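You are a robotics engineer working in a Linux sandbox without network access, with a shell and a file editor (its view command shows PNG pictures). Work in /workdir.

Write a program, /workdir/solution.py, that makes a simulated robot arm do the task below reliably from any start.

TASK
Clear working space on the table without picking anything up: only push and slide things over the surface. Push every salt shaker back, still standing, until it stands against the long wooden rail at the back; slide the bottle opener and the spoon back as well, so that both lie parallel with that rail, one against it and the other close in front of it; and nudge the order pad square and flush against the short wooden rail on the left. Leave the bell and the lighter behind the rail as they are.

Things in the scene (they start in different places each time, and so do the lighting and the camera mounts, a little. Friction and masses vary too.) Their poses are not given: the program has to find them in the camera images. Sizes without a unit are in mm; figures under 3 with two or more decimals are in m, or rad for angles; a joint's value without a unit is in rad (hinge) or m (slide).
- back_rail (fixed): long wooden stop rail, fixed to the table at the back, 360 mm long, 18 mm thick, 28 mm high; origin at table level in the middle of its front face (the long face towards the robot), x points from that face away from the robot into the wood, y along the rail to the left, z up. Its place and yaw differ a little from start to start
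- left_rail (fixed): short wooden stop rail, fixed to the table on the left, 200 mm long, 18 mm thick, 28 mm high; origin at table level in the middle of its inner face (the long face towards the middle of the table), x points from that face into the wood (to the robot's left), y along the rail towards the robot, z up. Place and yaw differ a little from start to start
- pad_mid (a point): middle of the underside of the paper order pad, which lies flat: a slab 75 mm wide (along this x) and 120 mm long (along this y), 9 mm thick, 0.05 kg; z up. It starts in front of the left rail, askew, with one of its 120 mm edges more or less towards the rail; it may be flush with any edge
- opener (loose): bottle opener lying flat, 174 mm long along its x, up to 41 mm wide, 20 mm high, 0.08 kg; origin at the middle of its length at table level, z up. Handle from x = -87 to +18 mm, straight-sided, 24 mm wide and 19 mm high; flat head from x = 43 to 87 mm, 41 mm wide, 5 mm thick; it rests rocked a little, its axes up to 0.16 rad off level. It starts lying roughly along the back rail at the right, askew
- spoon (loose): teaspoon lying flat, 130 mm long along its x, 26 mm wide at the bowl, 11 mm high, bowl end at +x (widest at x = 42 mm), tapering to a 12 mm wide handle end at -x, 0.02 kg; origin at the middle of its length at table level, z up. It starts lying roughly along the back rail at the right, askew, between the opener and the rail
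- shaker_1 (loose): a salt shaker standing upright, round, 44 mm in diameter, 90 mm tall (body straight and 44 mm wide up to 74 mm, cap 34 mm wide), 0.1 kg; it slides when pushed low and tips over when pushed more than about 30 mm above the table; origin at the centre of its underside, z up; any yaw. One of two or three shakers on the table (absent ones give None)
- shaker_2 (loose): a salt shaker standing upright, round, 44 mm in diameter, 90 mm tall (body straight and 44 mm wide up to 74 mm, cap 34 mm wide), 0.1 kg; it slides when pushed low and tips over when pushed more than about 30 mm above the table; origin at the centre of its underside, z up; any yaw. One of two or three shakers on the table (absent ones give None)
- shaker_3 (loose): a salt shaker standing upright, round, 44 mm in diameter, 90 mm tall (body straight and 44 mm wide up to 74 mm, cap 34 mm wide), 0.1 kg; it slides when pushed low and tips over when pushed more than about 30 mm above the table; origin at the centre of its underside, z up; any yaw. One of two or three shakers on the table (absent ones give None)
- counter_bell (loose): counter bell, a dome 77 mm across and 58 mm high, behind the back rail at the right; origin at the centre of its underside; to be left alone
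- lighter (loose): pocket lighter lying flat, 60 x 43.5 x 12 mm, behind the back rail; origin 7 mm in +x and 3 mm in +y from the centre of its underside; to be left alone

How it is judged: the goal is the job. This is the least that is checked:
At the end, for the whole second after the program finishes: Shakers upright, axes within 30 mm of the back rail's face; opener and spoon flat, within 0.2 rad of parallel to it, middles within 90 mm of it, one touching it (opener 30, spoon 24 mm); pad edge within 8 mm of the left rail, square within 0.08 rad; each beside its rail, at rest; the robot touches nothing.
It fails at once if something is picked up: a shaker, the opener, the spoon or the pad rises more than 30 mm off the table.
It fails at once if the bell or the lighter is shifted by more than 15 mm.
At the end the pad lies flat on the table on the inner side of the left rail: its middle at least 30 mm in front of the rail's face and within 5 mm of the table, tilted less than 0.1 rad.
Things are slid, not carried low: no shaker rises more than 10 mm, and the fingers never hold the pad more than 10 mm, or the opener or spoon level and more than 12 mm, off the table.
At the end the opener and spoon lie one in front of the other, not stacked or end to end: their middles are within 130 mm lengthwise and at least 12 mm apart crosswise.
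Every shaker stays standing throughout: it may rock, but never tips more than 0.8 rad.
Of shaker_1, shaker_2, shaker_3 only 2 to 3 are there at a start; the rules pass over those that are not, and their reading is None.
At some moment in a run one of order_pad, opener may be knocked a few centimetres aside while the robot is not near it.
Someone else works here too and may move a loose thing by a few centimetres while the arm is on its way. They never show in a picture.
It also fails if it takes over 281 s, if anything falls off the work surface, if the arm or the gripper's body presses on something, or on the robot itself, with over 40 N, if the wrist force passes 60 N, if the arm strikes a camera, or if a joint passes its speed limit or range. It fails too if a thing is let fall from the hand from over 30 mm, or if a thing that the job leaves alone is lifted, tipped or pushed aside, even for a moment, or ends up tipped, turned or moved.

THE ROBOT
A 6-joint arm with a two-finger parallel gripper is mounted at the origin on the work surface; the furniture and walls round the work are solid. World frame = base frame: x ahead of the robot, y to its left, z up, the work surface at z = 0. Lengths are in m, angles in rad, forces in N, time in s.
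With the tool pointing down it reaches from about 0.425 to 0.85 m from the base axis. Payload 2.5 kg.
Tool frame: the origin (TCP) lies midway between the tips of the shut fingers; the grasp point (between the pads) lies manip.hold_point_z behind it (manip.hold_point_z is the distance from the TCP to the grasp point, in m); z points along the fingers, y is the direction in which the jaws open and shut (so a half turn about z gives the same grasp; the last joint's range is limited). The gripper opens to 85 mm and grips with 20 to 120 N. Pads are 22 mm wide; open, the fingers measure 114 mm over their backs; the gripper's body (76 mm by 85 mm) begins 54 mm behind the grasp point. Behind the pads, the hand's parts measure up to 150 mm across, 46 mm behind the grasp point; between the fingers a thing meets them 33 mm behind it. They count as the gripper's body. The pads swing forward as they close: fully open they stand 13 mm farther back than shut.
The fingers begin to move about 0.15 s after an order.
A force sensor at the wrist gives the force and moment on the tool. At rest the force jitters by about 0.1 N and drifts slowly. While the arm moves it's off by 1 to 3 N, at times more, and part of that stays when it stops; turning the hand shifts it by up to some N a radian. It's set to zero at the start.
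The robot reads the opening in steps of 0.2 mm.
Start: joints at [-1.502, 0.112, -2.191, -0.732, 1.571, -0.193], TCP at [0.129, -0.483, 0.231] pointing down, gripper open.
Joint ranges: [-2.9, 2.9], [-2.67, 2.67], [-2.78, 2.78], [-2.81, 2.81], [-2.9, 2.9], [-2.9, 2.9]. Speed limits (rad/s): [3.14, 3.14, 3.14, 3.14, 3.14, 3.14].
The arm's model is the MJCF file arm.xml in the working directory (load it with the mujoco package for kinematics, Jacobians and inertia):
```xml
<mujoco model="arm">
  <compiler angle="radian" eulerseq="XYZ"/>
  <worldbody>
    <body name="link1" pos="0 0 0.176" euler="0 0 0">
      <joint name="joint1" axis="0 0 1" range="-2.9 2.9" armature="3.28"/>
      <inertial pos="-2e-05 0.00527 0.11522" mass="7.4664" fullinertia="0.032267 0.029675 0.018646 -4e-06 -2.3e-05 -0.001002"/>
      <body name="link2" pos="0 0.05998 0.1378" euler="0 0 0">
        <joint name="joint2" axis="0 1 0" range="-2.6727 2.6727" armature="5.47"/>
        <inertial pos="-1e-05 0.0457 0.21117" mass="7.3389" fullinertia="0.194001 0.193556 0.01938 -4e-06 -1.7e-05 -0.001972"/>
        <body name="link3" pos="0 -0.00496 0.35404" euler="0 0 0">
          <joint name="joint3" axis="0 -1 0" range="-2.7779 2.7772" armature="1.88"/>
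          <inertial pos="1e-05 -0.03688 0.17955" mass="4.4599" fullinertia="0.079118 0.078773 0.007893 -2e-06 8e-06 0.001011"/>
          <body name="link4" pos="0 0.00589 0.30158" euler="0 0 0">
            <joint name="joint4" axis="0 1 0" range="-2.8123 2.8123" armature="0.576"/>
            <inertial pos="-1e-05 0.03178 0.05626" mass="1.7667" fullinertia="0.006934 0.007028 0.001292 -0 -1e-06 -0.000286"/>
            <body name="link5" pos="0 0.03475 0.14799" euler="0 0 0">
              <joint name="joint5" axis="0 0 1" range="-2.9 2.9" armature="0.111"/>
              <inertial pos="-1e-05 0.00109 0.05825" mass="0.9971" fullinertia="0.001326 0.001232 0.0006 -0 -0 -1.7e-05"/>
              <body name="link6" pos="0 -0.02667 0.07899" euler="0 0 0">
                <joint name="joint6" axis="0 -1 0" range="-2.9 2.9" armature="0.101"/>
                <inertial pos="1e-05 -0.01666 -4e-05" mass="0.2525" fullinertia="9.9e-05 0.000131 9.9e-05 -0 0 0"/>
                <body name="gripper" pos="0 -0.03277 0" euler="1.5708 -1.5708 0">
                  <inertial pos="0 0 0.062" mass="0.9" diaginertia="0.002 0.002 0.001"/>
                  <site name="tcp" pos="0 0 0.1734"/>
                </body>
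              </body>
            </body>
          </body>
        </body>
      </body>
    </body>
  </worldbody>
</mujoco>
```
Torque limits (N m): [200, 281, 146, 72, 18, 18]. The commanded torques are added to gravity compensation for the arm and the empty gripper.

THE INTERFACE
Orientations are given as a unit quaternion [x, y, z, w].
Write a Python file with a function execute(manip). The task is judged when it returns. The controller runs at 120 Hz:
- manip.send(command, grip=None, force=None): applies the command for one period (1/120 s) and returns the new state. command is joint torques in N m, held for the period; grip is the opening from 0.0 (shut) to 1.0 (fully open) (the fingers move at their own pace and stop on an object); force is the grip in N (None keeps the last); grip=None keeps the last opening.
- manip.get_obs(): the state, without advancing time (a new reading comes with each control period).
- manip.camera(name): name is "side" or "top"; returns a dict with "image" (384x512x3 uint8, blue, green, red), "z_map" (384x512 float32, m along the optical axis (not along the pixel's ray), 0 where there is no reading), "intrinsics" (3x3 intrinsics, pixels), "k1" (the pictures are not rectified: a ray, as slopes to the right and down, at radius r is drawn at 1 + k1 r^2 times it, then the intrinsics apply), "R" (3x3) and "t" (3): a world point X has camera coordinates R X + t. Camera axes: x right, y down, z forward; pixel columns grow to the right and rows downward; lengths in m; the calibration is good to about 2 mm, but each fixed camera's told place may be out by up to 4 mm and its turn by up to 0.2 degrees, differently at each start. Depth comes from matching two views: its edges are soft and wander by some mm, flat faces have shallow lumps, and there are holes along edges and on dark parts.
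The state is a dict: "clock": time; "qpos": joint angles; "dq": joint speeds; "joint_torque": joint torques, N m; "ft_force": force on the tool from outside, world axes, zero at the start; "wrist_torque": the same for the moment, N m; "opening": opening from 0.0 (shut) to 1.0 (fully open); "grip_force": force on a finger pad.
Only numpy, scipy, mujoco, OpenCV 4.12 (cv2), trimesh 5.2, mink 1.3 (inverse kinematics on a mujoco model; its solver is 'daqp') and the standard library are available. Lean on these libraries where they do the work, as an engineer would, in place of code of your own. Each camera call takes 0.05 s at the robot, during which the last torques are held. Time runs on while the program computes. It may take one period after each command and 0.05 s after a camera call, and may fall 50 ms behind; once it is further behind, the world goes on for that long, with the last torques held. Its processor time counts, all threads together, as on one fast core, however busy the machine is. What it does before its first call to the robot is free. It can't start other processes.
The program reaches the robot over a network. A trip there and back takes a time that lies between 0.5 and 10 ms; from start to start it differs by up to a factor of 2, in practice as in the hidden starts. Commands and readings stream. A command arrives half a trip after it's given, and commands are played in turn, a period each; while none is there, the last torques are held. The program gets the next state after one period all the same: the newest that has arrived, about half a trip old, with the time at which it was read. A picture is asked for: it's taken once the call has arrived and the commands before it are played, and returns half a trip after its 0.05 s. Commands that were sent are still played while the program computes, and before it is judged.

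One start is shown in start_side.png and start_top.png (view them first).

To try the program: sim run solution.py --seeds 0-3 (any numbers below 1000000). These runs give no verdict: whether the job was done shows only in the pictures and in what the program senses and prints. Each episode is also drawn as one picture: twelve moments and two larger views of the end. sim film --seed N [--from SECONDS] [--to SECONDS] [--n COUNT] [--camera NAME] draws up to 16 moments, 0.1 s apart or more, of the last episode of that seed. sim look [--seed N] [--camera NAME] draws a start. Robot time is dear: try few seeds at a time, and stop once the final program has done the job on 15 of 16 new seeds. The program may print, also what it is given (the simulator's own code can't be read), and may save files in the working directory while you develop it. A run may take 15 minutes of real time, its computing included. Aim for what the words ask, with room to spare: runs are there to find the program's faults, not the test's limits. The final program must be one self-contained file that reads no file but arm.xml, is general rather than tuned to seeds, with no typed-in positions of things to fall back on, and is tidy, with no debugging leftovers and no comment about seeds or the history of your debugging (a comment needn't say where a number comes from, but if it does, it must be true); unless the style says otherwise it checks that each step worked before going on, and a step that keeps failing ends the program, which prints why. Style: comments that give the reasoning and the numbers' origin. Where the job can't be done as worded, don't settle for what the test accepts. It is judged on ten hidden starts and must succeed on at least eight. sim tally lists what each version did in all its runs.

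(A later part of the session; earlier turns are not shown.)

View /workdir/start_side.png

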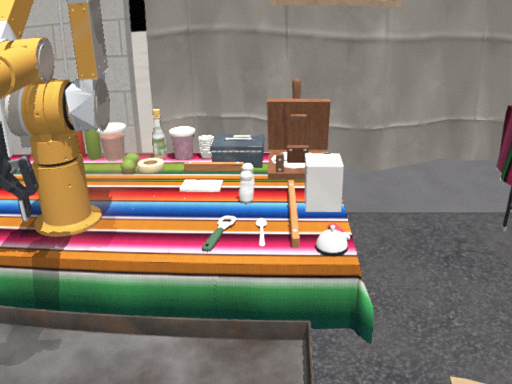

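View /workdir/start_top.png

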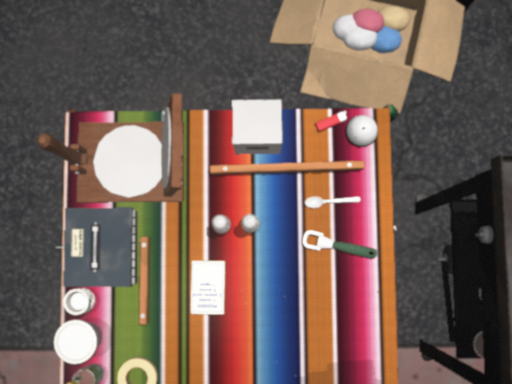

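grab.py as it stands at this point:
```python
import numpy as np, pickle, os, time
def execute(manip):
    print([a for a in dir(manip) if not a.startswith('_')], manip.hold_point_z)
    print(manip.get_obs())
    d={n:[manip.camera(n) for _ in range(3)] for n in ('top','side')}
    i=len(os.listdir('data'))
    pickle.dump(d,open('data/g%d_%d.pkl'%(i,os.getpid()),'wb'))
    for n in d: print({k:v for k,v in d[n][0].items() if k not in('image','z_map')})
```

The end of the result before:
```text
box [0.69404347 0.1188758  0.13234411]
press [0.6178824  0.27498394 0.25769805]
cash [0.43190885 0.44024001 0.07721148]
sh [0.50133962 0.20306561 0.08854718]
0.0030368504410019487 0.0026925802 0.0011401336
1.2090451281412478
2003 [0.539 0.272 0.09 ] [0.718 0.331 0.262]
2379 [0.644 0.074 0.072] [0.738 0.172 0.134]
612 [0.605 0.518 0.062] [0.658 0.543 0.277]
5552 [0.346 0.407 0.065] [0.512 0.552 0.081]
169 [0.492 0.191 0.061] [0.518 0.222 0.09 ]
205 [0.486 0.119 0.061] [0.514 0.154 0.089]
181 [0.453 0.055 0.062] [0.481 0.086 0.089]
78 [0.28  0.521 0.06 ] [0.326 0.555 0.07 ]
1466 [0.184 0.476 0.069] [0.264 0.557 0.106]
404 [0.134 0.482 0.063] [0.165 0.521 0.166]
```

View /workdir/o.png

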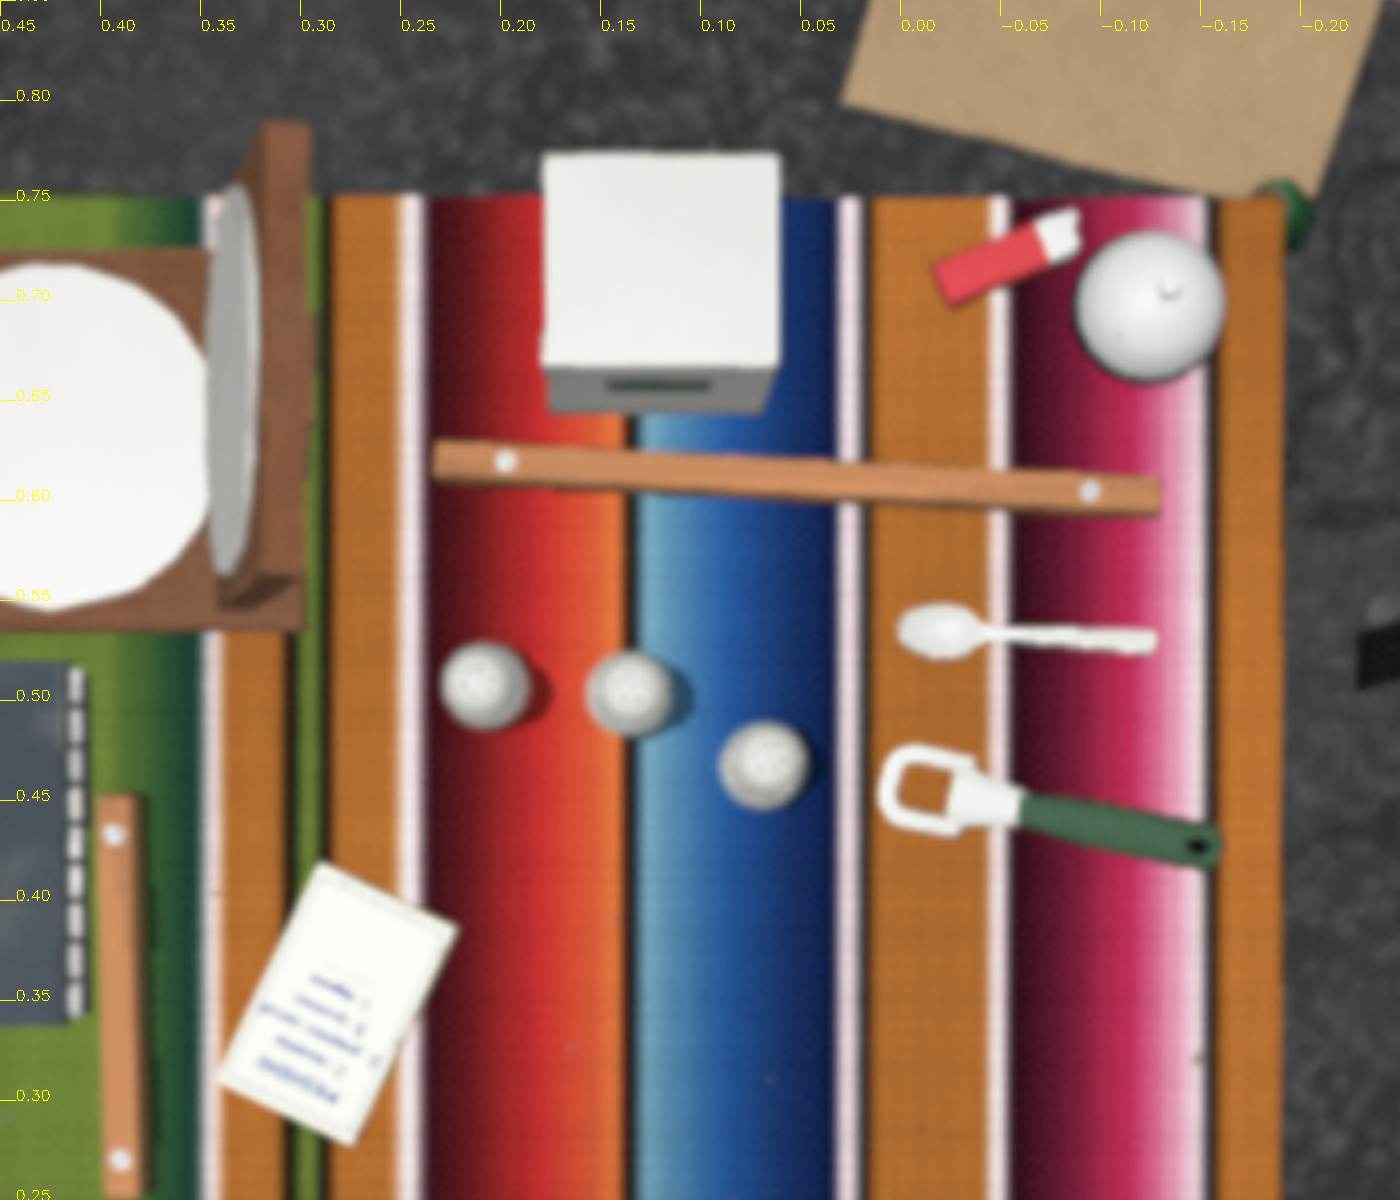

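```bash
cd /workdir; cat > kin.py <<'E'
import numpy as np, mujoco, mink, time
from scipy.spatial.transform import Rotation as Rot
m=mujoco.MjModel.from_xml_path('arm.xml');cfg=mink.Configuration(m)
task=mink.FrameTask('tcp','site',1.,.3,lm_damping=1e-3)
def ik(p,R,q):
    cfg.update(q);task.set_target(mink.SE3.from_rotation_and_translation(mink.SO3.from_matrix(R),np.array(p)))
    for i in range(60):
        if np.linalg.norm(task.compute_error(cfg))<2e-5:break
        cfg.integrate_inplace(mink.solve_ik(cfg,[task],1.,'daqp',1e-6,limits=[]),1.)
    return cfg.q.copy(),i
def ori(h,t): return Rot.from_euler('ZY',[h,np.pi-t]).as_matrix()
if __name__=='__main__':
  q0=np.array([-1.502, 0.112, -2.191, -0.732, 1.571, -0.193]);cfg.update(q0);print(cfg.data.site_xmat.reshape(3,3).round(2))
  q=np.array([0,.9,-2.2,-1.5,1.57,0]);cfg.update(q);print(cfg.data.site_xmat.reshape(3,3).round(2))
  np.set_printoptions(precision=3,suppress=True,linewidth=150)
  q=np.array([0,.9,-2.2,-1.5,1.57,1.57])
  for x,y,z,h,t in [(.45,.07,.015,0,18),(.42,.07,.015,0,18),(.42,.07,.015,0,15),(.39,.07,.015,0,15),(.42,.07,.11,0,18),(.57,.2,.015,0,18),(.39,-.1,0,0,-8),(.39,-.1,0.12,0,-8),(.36,-.1,0.12,0,-8),(.33,.2,0,90,-8),(.33,.2,0.12,90,-8)]:
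    t0=time.time();s,i=ik([x,y,z],ori(np.radians(h),np.radians(t)),q);print(x,y,z,h,t,s,i,round(time.time()-t0,4),cfg.data.body('link4').xpos)
E
python kin.py; sim look --seed 10 --camera side; ls pics
```

```text
[[ 0.26 -0.97  0.  ]
 [-0.97 -0.26  0.  ]
 [-0.   -0.   -1.  ]]
[[ 1.    0.   -0.03]
 [-0.   -1.   -0.  ]
 [-0.03  0.   -1.  ]]
0.45 0.07 0.015 0 18 [-0.068  1.313 -2.492 -2.549  1.592  3.077] 4 0.001 [0.16  0.05  0.166]
0.42 0.07 0.015 0 18 [-0.074  1.415 -2.562 -2.72   1.594  3.071] 5 0.0004 [0.13  0.051 0.166]
0.42 0.07 0.015 0 15 [-0.072  1.329 -2.579 -2.599  1.589  3.072] 5 0.0003 [0.139 0.051 0.181]
0.39 0.07 0.015 0 15 [-0.079  1.46  -2.647 -2.797  1.591  3.066] 5 0.0004 [0.108 0.053 0.181]
0.42 0.07 0.11 0 18 [-0.074  0.975 -2.754 -2.471  1.594  3.071] 4 0.0003 [0.13  0.051 0.261]
0.57 0.2 0.015 0 18 [ 0.203  1.117 -2.046 -1.9    1.509  3.335] 4 0.0003 [0.293 0.122 0.168]
0.39 -0.1 0 0 -8 [-0.455  0.824 -2.523 -1.651  1.51   2.691] 4 0.0002 [ 0.205 -0.032  0.259]
0.39 -0.1 0.12 0 -8 [-0.455  0.238 -2.513 -1.055  1.51   2.691] 4 0.0002 [ 0.205 -0.032  0.379]
0.36 -0.1 0.12 0 -8 [-0.488  0.184 -2.607 -1.097  1.505  2.658] 4 0.0002 [ 0.177 -0.025  0.379]
0.33 0.2 0 90 -8 [ 0.374  0.96  -2.607 -1.945  1.441  1.948] 4 0.0002 [0.132 0.117 0.242]
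0.33 0.2 0.12 90 -8 [ 0.374  0.268 -2.634 -1.28   1.441  1.948] 4 0.0002 [0.132 0.117 0.362]
picture: /workdir/pics/look_1.png
look_1.png
```

```bash
cd /workdir; for s in $(seq 10 33); do sim look --seed $s --camera top >/dev/null; done; ls pics | head -40; python - <<'E'
import cv2,glob,numpy as np
fs=sorted(glob.glob('pics/look_*.png'),key=lambda f:int(f.split('_')[1][:-4]))[1:]
im=[cv2.imread(f) for f in fs];print(im[0].shape)
s=im[0].shape[1]/512
im=[cv2.resize(i,(512,384))[120:345,120:410] for i in im]
cv2.imwrite('m.png',np.vstack([np.hstack(im[i:i+6]) for i in range(0,24,6)]))
E
```

View /workdir/m.png

```text
look_1.png
look_10.png
look_11.png
look_12.png
look_13.png
look_14.png
look_15.png
look_16.png
look_17.png
look_18.png
look_19.png
look_2.png
look_20.png
look_21.png
look_22.png
look_23.png
look_24.png
look_25.png
look_3.png
look_4.png
look_5.png
look_6.png
look_7.png
look_8.png
look_9.png
(384, 512, 3)
```

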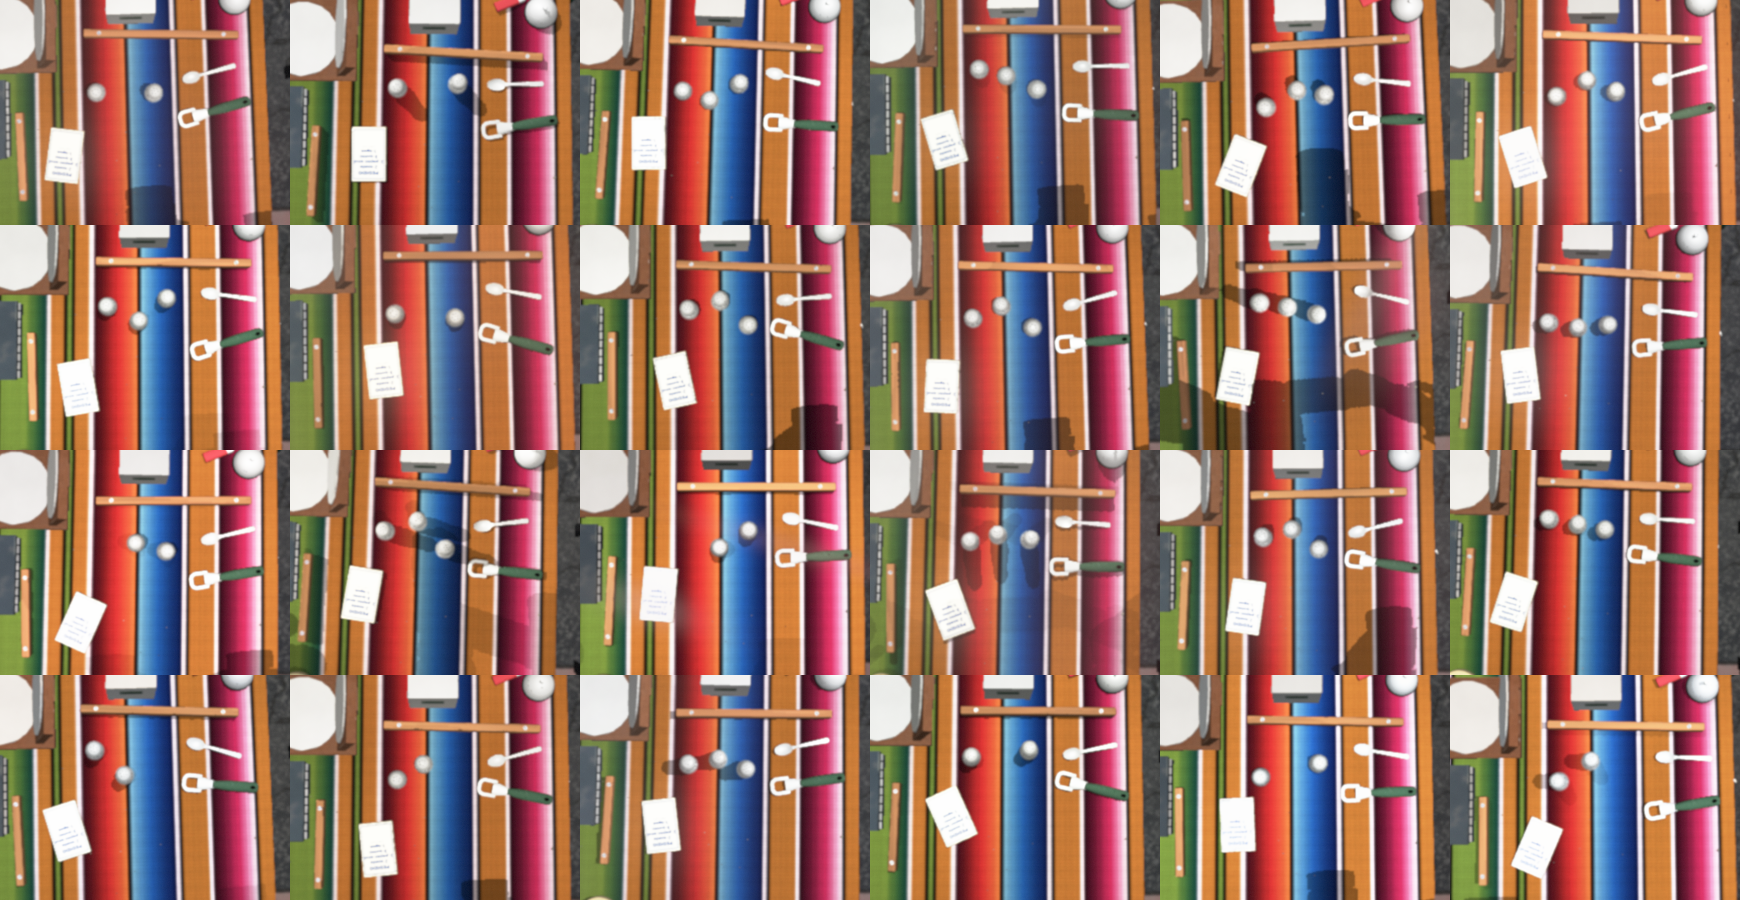

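```bash
cd /workdir; cat > t1.py <<'E'
import numpy as np, mujoco, mink, pickle, time
from scipy.interpolate import CubicSpline
from scipy.spatial.transform import Rotation as Rot
m=mujoco.MjModel.from_xml_path('arm.xml');cfg=mink.Configuration(m);d=mujoco.MjData(m)
task=mink.FrameTask('tcp','site',1.,.3,lm_damping=1e-3)
def ik(P,q):
    R=Rot.from_euler('ZYZ',[P[3],np.pi-P[4],np.pi]).as_matrix()
    cfg.update(q);task.set_target(mink.SE3.from_rotation_and_translation(mink.SO3.from_matrix(R),np.array(P[:3])))
    for i in range(60):
        if np.linalg.norm(task.compute_error(cfg))<2e-5:break
        cfg.integrate_inplace(mink.solve_ik(cfg,[task],1.,'daqp',1e-6,limits=[]),1.)
    return cfg.q.copy()
def fk(q):
    cfg.update(q);return cfg.data.site_xpos[0].copy()
def execute(manip):
    S=dict(o=manip.get_obs(),I=np.zeros(6));S['q']=S['o']['qpos'].copy();log=[];pics=[]
    M=np.zeros((6,6));w=20.
    def step(q,v,a,grip=None):
        o=S['o'];d.qpos[:]=q;d.qvel[:]=v;mujoco.mj_forward(m,d);mujoco.mj_fullM(m,d,M) if False else None
        e=q-v*.008-o['qpos'];S['I']+=e/120
        d.qacc[:]=a+w*w*e+1.7*w*(v-o['dq'])+w*w*4*S['I'];tau=np.zeros(6);mujoco.mj_rne(m,d,1,tau);tau+=m.dof_armature*d.qacc
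        S['o']=manip.send(tau,grip);S['q']=q
        o=S['o'];log.append(np.r_[o['clock'],q,o['qpos'],o['dq'],tau,o['ft_force'],fk(q),fk(o['qpos']),o['joint_torque'],o['opening']])
    m.opt.gravity[:]=0
    def go(Q,T,stop=None,grip=None):
        sp=CubicSpline(np.linspace(0,1,len(Q)),Q);n=int(T*120)
        for i in range(1,n+1):
            u=i/n;s=u**3*(10-15*u+6*u*u);sd=30*u*u*(1-u)**2/T;sdd=60*u*(1-u)*(1-2*u)/T/T
            step(sp(s),sp(s,1)*sd,sp(s,2)*sd*sd+sp(s,1)*sdd,grip)
            if stop and stop():print('stop',fk(S['o']['qpos']),fk(S['q']));return
    def line(A,B,T,**k):
        Q=[S['q']]
        for s in np.linspace(0,1,12)[1:]:Q.append(ik(np.array(A)*(1-s)+np.array(B)*s,Q[-1]))
        go(Q,T,**k)
    def hold(T):
        for i in range(int(T*120)):step(S['q'],np.zeros(6),np.zeros(6))
    def pic(): pics.append({n:manip.camera(n) for n in('top','side')})
    hold(.5);pic()
    A=[.43,.08,.115,0,.12];go([S['q'],ik(A,np.array([0,.9,-2.2,-1.5,1.57,0]))],2.,grip=.3);hold(.6);pic();hold(.3)
    B=[.45,.08,.016,0,.31];line(A,B,1.5);hold(.5);pic();hold(.2)
    C=[.413,.08,.016,0,.31];line(B,C,2.,stop=lambda:np.linalg.norm(fk(S['q'])-fk(S['o']['qpos']))>.003);hold(.5);pic();hold(.2)
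    C[:3]=fk(S['q']);D=[.42,.08,.016,0,-.14];line(C,D,1.5);hold(.4)
    f0=S['o']['ft_force'][2];E=[.42,.08,-.006,0,-.14];line(D,E,2.5,stop=lambda:S['o']['ft_force'][2]-f0>5);hold(.2)
    E[:3]=fk(S['q']);line(E,D,.7);hold(.5)
    q=S['o']['qpos'];t=time.process_time()
    while time.process_time()-t<.6:pass
    hold(.5)
    pickle.dump((np.array(log),pics),open('data/t1.pkl','wb'))
E
sim run t1.py --seeds 1; sed -i 's/range(3)/range(1)/; /print/d' grab.py; sed -i '$d' grab.py; cat > grab.py <<'E'
import pickle, os
def execute(manip):
    d={n:[manip.camera(n)] for n in ('top',)}
    pickle.dump(d,open('data/gh%d_%d.pkl'%(len(os.listdir('data')),os.getpid()),'wb'))
E
sim run grab.py --seeds 17,18,20,23,24,25 | tail -3; python -c "import matplotlib"
```

```text
seed 1: ran (15.97 s, 0.64 s of it while the program computed)
  peaks (forces smoothed over 0.04 s; joint_speed as a share of its limit): {'wrist_N': 7.27, 'joint_speed': 0.54}
  printed:
    stop [0.42005523 0.08000124 0.00078899] [0.41999116 0.08000031 0.00073014]
seed 1 drawn, picture: /workdir/pics/film_7_1.png
1 run
seed 25: ran (1.35 s)
  peaks (forces smoothed over 0.04 s; joint_speed as a share of its limit): {'wrist_N': 1.35, 'joint_speed': 0.03}
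6 run
Traceback (most recent call last):
  File "<string>", line 1, in <module>
    import matplotlib
ModuleNotFoundError: No module named 'matplotlib'
```

```bash
cd /workdir; cat > an.py <<'E'
import numpy as np,pickle,cv2
np.set_printoptions(precision=2,suppress=True,linewidth=200)
L,p=pickle.load(open('data/t1.pkl','rb'))
for r in L[::24]: print('%.2f'%r[0],'e',(r[31:34]-r[28:31])*1e3,'eq',(r[7:13]-r[1:7])*1e3,'tau',r[19:25],'F',r[25:28],'%.2f'%r[-1])
i=np.argmax(L[:,27]);print(np.c_[L[i-25:i+10:2,0],L[i-25:i+10:2,33]*1e3,L[i-25:i+10:2,25:28]])
i=np.argmax(np.diff(L[:,0]));print(L[i-1:i+8,0],(L[i-1:i+8,31:34]-L[i-1:i+8,28:31])*1e3)
print(L[20:55,7:13].std(0)*1e3,L[20:55,13:19].std(0)*1e3,L[20:55,19:25].std(0))
cv2.imwrite('m.png',np.vstack([np.hstack([cv2.resize(q[n]['image'],None,fx=1.2,fy=1.2) for q in p[1:]]) for n in('top','side')]))
E
python an.py
```

View /workdir/m.png

View /workdir/pics/film_7_1.png

```text
0.01 e [-0.    0.02 -0.01] eq [ 0.01 -0.01 -0.03  0.03 -0.02 -0.03] tau [ 0.05 -0.15  0.2  -0.02 -0.01 -0.01] F [ 0.05 -0.08 -0.22] 1.00
0.21 e [ 0.    0.02 -0.02] eq [ 0.01 -0.   -0.04  0.01  0.   -0.03] tau [ 0.17 -0.4   0.02 -0.03 -0.    0.  ] F [-0.05  0.01 -0.02] 1.00
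0.41 e [-0.01 -0.01  0.  ] eq [-0.02  0.01  0.02 -0.   -0.02  0.02] tau [ 0.07  0.24  0.05 -0.03  0.    0.  ] F [-0.01 -0.01  0.11] 1.00
0.71 e [-0.51 -0.14  0.25] eq [-0.97 -0.54  0.68  1.43 -0.21 -0.21] tau [ 7.78  6.65 -3.31 -1.15  0.12  0.04] F [-0.8  -0.23 -0.48] 1.00
0.91 e [-0.21  0.45 -0.01] eq [-0.13 -1.06  1.28  4.9  -0.43 -4.45] tau [11.74  9.11 -4.49 -2.47  0.19  0.38] F [-1.21  0.38 -0.43] 0.76
1.11 e [-0.22  0.2  -0.1 ] eq [ 0.03 -0.38  0.57  2.33 -0.8  -4.61] tau [13.08  9.24 -4.95 -2.74  0.26  0.39] F [-1.86 -0.45 -0.41] 0.41
1.31 e [-0.48 -0.09 -0.08] eq [-0.37 -0.25  0.34  1.49 -1.28 -1.39] tau [11.79  8.71 -4.91 -2.8   0.3   0.38] F [-0.86 -0.53  1.94] 0.30
1.51 e [-0.55 -0.49  0.03] eq [-0.62 -0.32  0.35  1.08 -1.92 -0.37] tau [ 7.84  7.67 -4.55 -2.63  0.33  0.38] F [ 0.72 -0.26  0.35] 0.30
1.71 e [-0.39 -0.57  0.  ] eq [-0.6  -0.26  0.09  0.61 -1.79 -0.14] tau [ 3.76  5.33 -3.29 -2.37  0.27  0.37] F [ 0.22 -0.21 -1.2 ] 0.30
1.91 e [-0.01 -0.25  0.1 ] eq [-0.41 -0.18 -0.01 -0.1  -0.24 -0.03] tau [-0.84  3.87 -2.09 -1.87  0.23  0.36] F [1.72 2.34 1.06] 0.30
2.11 e [ 0.04 -0.09  0.14] eq [-0.02 -0.05 -0.22 -0.72 -0.31  0.08] tau [-3.98  2.42 -0.64 -1.42  0.23  0.34] F [-0.46  2.26 -0.41] 0.30
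2.31 e [0.05 0.11 0.2 ] eq [ 0.46  0.1  -0.33 -1.31 -0.34  0.23] tau [-4.27  2.42 -0.31 -1.18  0.25  0.33] F [0.71 1.59 0.69] 0.30
2.51 e [-0.03  0.36  0.16] eq [ 0.99  0.35 -0.41 -1.63 -0.29  0.26] tau [-0.85  4.36 -1.31 -1.28  0.31  0.35] F [-0.19  1.34  0.17] 0.30
2.71 e [-0.13  0.57  0.09] eq [ 1.37  0.43 -0.52 -1.6  -0.09  0.21] tau [ 1.99  5.01 -1.59 -1.4   0.33  0.35] F [0.12 0.44 0.14] 0.30
2.91 e [-0.14  0.57  0.09] eq [ 1.36  0.43 -0.52 -1.59 -0.07  0.22] tau [ 0.14  4.37 -1.46 -1.06  0.32  0.35] F [0.05 0.5  0.01] 0.30
3.11 e [-0.14  0.58  0.08] eq [ 1.37  0.46 -0.53 -1.62 -0.04  0.23] tau [-1.57  3.23 -0.88 -0.82  0.29  0.34] F [ 0.08  0.62 -0.07] 0.30
3.41 e [-0.13  0.57  0.09] eq [ 1.35  0.44 -0.52 -1.62 -0.05  0.21] tau [-3.38  3.02 -0.41 -0.45  0.29  0.33] F [0.15 0.53 0.07] 0.30
3.61 e [-0.08  0.16  0.07] eq [ 0.42  0.44 -0.56 -1.59 -0.08  0.2 ] tau [-2.76  2.73 -0.17 -0.27  0.29  0.32] F [ 0.19  0.68 -0.1 ] 0.30
3.81 e [-0.04 -0.02 -0.46] eq [ 0.07 -0.07  1.12  3.01 -0.23  0.25] tau [-3.07 18.64 -2.64 -3.37  0.31  0.31] F [0.22 0.61 0.16] 0.30
4.01 e [ 0.07 -0.23 -0.48] eq [ 0.04  0.17  1.31  2.71 -1.06  0.41] tau [-3.08 21.93 -1.63 -3.63  0.4   0.3 ] F [-0.26  1.02 -0.27] 0.30
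4.21 e [-1.3  -0.02 -0.76] eq [-0.13 -0.66 -2.04  2.59 -0.05  0.61] tau [-2.84 14.47  4.22 -2.96  0.34  0.27] F [0.28 0.21 0.12] 0.30
4.41 e [-0.87  0.05 -0.21] eq [-0.04 -1.27 -1.99  1.78  0.15  0.81] tau [-2.71  3.02  3.16 -1.73  0.34  0.24] F [-0.27  0.75  1.08] 0.30
4.61 e [-0.31  0.04  0.24] eq [ 0.06 -0.79 -1.31 -0.15  0.02  0.93] tau [-2.63 -2.69  1.79 -1.21  0.33  0.21] F [0.65 0.42 0.41] 0.30
4.81 e [-0.11  0.    0.34] eq [-0.    0.12 -0.86 -1.69 -0.    0.9 ] tau [-2.53 -4.14  0.61 -1.16  0.33  0.18] F [0.08 0.61 0.13] 0.30
5.01 e [0.03 0.03 0.24] eq [ 0.08  0.72 -0.16 -2.02 -0.01  0.95] tau [-2.98  0.91  1.03 -1.32  0.34  0.16] F [-0.11  0.51  0.09] 0.30
5.21 e [0.09 0.04 0.09] eq [ 0.11  1.16  0.37 -1.96 -0.02  0.96] tau [-3.16  4.78  1.91 -1.3   0.35  0.11] F [0.13 0.5  0.3 ] 0.30
5.41 e [0.08 0.04 0.07] eq [ 0.1   1.19  0.37 -1.94 -0.02  0.93] tau [-3.07  2.5   1.66 -0.96  0.33  0.09] F [0.06 0.47 0.22] 0.30
5.72 e [ 0.11 -0.09  0.07] eq [-0.18  1.18  0.38 -1.94 -0.03  0.94] tau [-2.36 -0.05  1.47 -0.56  0.35  0.05] F [0.07 0.63 0.27] 0.30
5.92 e [ 0.1  -0.09  0.07] eq [-0.16  1.18  0.36 -1.95 -0.05  0.9 ] tau [-2.61 -2.64  1.06 -0.23  0.35  0.03] F [0.05 0.4  0.22] 0.30
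6.12 e [ 0.46 -0.08  0.07] eq [-0.15  0.16  1.25 -0.05  0.01  0.98] tau [-2.31  1.32 -1.1  -0.99  0.35 -0.01] F [0.05 0.59 0.28] 0.30
6.32 e [ 0.8  -0.01 -0.02] eq [ 0.09 -2.01  2.06  3.94 -0.08  1.18] tau [-2.89  7.35 -2.3  -1.99  0.35 -0.05] F [-0.13  0.57 -0.14] 0.30
6.52 e [ 0.25  0.07 -0.05] eq [ 0.3  -0.8   0.74  1.63 -0.24  1.59] tau [-2.78  7.71 -2.26 -1.87  0.37 -0.12] F [0.16 0.32 0.15] 0.30
6.72 e [ 0.08 -0.15 -0.02] eq [-0.1  -0.24  0.21  0.5  -0.45  2.24] tau [-2.57  6.74 -2.33 -1.88  0.4  -0.21] F [-0.29 -0.07  0.37] 0.30
6.92 e [0.08 0.09 0.03] eq [ 0.03 -0.15  0.18  0.19  0.35  3.03] tau [-2.7   6.3  -2.03 -1.83  0.32 -0.33] F [-0.36  0.84 -0.11] 0.30
7.12 e [ 0.02  0.17 -0.  ] eq [ 0.06 -0.04  0.05  0.09  0.62  3.21] tau [-2.41  5.07 -2.05 -1.71  0.32 -0.39] F [-0.38  1.15  0.41] 0.30
7.32 e [0.04 0.05 0.04] eq [-0.04 -0.05  0.05 -0.03  0.31  0.39] tau [-2.54  5.69 -1.83 -1.57  0.32 -0.35] F [-0.16  0.18  0.29] 0.30
7.52 e [0.02 0.05 0.06] eq [-0.01 -0.01 -0.04 -0.22  0.22 -0.05] tau [-2.61  4.23 -1.75 -1.45  0.32 -0.36] F [-0.2   0.55  0.32] 0.30
7.72 e [0.01 0.03 0.05] eq [ 0.01  0.07 -0.05 -0.3   0.12 -0.  ] tau [-2.79  4.4  -2.08 -1.47  0.31 -0.35] F [0.17 0.54 0.33] 0.30
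7.92 e [-0.    0.06  0.06] eq [ 0.07  0.14 -0.06 -0.42  0.13 -0.01] tau [-2.84  5.53 -2.14 -1.53  0.31 -0.35] F [0.08 0.5  0.23] 0.30
8.12 e [-0.    0.04  0.05] eq [ 0.04  0.16 -0.05 -0.42  0.09 -0.  ] tau [-3.03  5.36 -1.92 -1.49  0.31 -0.36] F [0.09 0.48 0.34] 0.30
8.32 e [-0.01  0.04  0.06] eq [ 0.06  0.13 -0.08 -0.41  0.09  0.  ] tau [-3.14  4.74 -2.02 -1.38  0.29 -0.35] F [0.09 0.49 0.17] 0.30
8.62 e [-0.01  0.04  0.04] eq [ 0.04  0.18 -0.06 -0.41  0.11 -0.04] tau [-3.21  5.08 -1.77 -1.33  0.3  -0.34] F [0.15 0.48 0.27] 0.30
8.82 e [-0.02  0.05  0.18] eq [ 0.02  2.14  0.18 -3.63  0.17 -0.04] tau [ -2.71 -15.22  -2.87   2.14   0.27  -0.34] F [-0.06  0.27 -0.11] 0.30
9.02 e [ 0.63 -0.01  1.25] eq [-0.86  1.83 -0.11 -7.06  1.61 -0.52] tau [  0.02 -19.64  -2.65   4.05   0.17  -0.3 ] F [-0.18  0.3  -0.28] 0.30
9.22 e [0.67 0.25 0.69] eq [-2.22  0.75  0.04 -3.62  5.1  -1.79] tau [  3.84 -19.56  -1.06   4.61  -0.14  -0.21] F [0.18 0.56 0.53] 0.30
9.42 e [-1.04  1.35  0.09] eq [-0.96  1.11 -3.36 -3.5   7.3  -3.88] tau [ 2.68 -8.15  4.84  3.93 -0.37 -0.01] F [-0.26  0.86 -0.17] 0.30
9.62 e [-0.69  0.49 -0.1 ] eq [-0.29  1.23 -2.07 -3.06  2.5  -6.3 ] tau [ 3.05  2.9   2.79  2.1  -0.32  0.24] F [-0.18  0.54  0.36] 0.30
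9.82 e [-0.43  0.1  -0.09] eq [-0.09  0.04 -0.97 -0.43  0.51 -6.78] tau [ 2.83  3.72  0.62  0.76 -0.33  0.38] F [0.77 0.43 0.48] 0.30
10.02 e [-0.39  0.01 -0.1 ] eq [-0.05 -0.85 -0.14  2.19  0.05 -1.93] tau [ 2.79  0.26 -0.03  0.39 -0.34  0.34] F [ 0.35  0.72 -0.26] 0.30
10.22 e [-0.31  0.01 -0.15] eq [ 0.04 -1.07  0.61  3.68 -0.06 -0.34] tau [ 2.6  -5.25  1.83  1.47 -0.33  0.35] F [ 0.42  0.44 -0.04] 0.30
10.42 e [-0.24  0.   -0.13] eq [ 0.04 -1.07  0.74  3.71 -0.1   0.04] tau [ 2.3  -3.89  1.57  0.81 -0.35  0.36] F [ 0.36  0.63 -0.07] 0.30
10.62 e [-0.24  0.01 -0.13] eq [ 0.06 -1.06  0.77  3.74 -0.11 -0.02] tau [ 2.6  -1.72  0.9   0.13 -0.33  0.35] F [0.37 0.63 0.04] 0.30
10.82 e [-0.24  0.02 -0.03] eq [ 0.05 -1.54  0.69  4.14 -0.06 -0.03] tau [ 2.14  3.57  0.75 -0.79 -0.33  0.36] F [ 0.3   0.54 -0.02] 0.30
11.02 e [-0.7   0.04 -0.21] eq [ 0.07 -1.85  0.31  5.41 -0.08 -0.03] tau [ 2.16  6.85  0.64 -1.86 -0.33  0.36] F [ 0.14  0.54 -0.04] 0.30
11.22 e [-0.45  0.01 -0.13] eq [ 0.02 -0.64 -0.31  1.77 -0.04 -0.03] tau [ 1.83  6.51  1.49 -1.59 -0.33  0.35] F [0.29 0.66 0.25] 0.30
11.42 e [-0.46  0.02 -0.11] eq [ 0.03 -0.18 -0.78  0.26 -0.05 -0.04] tau [ 2.14  6.58  2.14 -1.64 -0.33  0.36] F [ 0.42  0.58 -0.14] 0.30
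11.62 e [-0.14 -0.   -0.02] eq [ 0.03 -0.08 -0.27  0.01 -0.09 -0.01] tau [ 2.03  6.68  1.89 -1.57 -0.31  0.36] F [-0.12  0.49 -0.13] 0.30
11.82 e [-0.05  0.   -0.01] eq [ 0.04 -0.02 -0.06  0.07 -0.06 -0.01] tau [ 2.13  5.6   1.74 -1.68 -0.32  0.36] F [ 0.27  0.59 -0.01] 0.30
12.02 e [-0.05  0.   -0.03] eq [ 0.04  0.05 -0.03  0.06 -0.07 -0.01] tau [ 1.34  5.74  1.89 -1.64 -0.33  0.36] F [ 0.73  0.26 -0.05] 0.30
12.22 e [0.12 0.   0.03] eq [ 0.15  0.72 -0.28 -1.98 -0.24  0.01] tau [ 1.61  3.41  2.23 -1.05 -0.32  0.36] F [-3.54  0.46  6.25] 0.30
12.42 e [ 0.13  0.01 -0.19] eq [ 0.13  1.71 -0.11 -2.82 -0.2  -0.  ] tau [ 1.48 -9.32  1.96  0.25 -0.31  0.36] F [-3.32  0.31  4.44] 0.30
12.62 e [ 2.77 -0.12  0.95] eq [-0.01  2.23  2.77 -7.26 -0.08  0.01] tau [ 2.16 -8.66 -2.53  2.03 -0.31  0.35] F [0.59 0.6  0.32] 0.30
12.82 e [ 1.2  -0.02  0.32] eq [ 0.09  1.23  1.38 -3.05 -0.05  0.  ] tau [ 1.9  -1.67 -1.86  1.47 -0.31  0.36] F [0.45 0.59 0.15] 0.30
13.02 e [ 0.18 -0.02 -0.03] eq [ 0.04  0.38  0.39 -0.3  -0.1  -0.04] tau [ 1.93 -5.02 -2.02  1.57 -0.3   0.36] F [ 0.29  0.34 -0.03] 0.30
13.22 e [ 0.01 -0.    0.05] eq [ 0.04 -0.29  0.08  0.44 -0.08 -0.03] tau [ 1.67 -5.66 -1.89  1.52 -0.31  0.37] F [0.46 0.35 0.15] 0.30
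13.42 e [-0.02  0.01  0.04] eq [ 0.06 -0.28  0.01  0.42 -0.06 -0.01] tau [ 1.52 -5.17 -1.7   1.4  -0.3   0.36] F [ 0.29  0.54 -0.02] 0.30
14.26 e [-0.04 -0.01  0.03] eq [ 0.04 -0.27 -0.02  0.43 -0.1  -0.  ] tau [ 1.34 -4.51 -1.91  1.37 -0.3   0.36] F [ 0.28  0.37 -0.04] 0.30
14.46 e [-0.01 -0.    0.05] eq [ 0.04 -0.29  0.03  0.41 -0.08  0.  ] tau [ 1.82 -3.51 -1.96  1.3  -0.29  0.36] F [ 0.29  0.54 -0.16] 0.30
14.66 e [-0.04  0.01  0.04] eq [ 0.05 -0.3  -0.    0.46 -0.07 -0.02] tau [ 1.49 -3.06 -1.76  1.29 -0.29  0.36] F [ 0.27  0.55 -0.11] 0.30
[[11.93  3.74  0.43  0.32  0.23]
 [11.95  3.46  0.37  0.31  0.22]
 [11.97  3.18  0.51  0.12  0.04]
 [11.98  2.92  0.48  0.09 -0.05]
 [12.    2.65  0.6   0.09 -0.19]
 [12.02  2.38  0.73  0.26 -0.05]
 [12.03  2.12  0.59  0.34  0.11]
 [12.05  1.87  0.43  0.37 -0.  ]
 [12.07  1.6   0.38  0.42 -0.09]
 [12.08  1.34  0.51  0.42 -0.31]
 [12.1   1.1   0.57  0.71 -0.29]
 [12.12  0.86 -0.33  0.64  2.18]
 [12.13  0.73 -3.17  0.61  7.62]
 [12.15  0.68 -3.97  0.64  8.86]
 [12.17  0.72 -3.76  0.53  6.93]
 [12.18  0.75 -3.58  0.4   5.7 ]
 [12.2   0.77 -3.58  0.51  5.54]
 [12.22  0.76 -3.54  0.46  6.25]]
[13.52 13.53 14.18 14.18 14.19 14.2  14.21 14.22 14.22] [[-0.04 -0.    0.03]
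 [-0.03  0.01  0.03]
 [-0.03 -0.01  0.04]
 [-0.02  0.01  0.05]
 [-0.   -0.    0.04]
 [-0.03  0.01  0.03]
 [-0.04  0.    0.03]
 [-0.02 -0.    0.05]
 [-0.04  0.    0.03]]
[0.02 0.02 0.02 0.01 0.01 0.02] [1.11 1.11 0.91 0.99 1.2  1.09] [0.17 0.29 0.1  0.03 0.01 0.  ]
```

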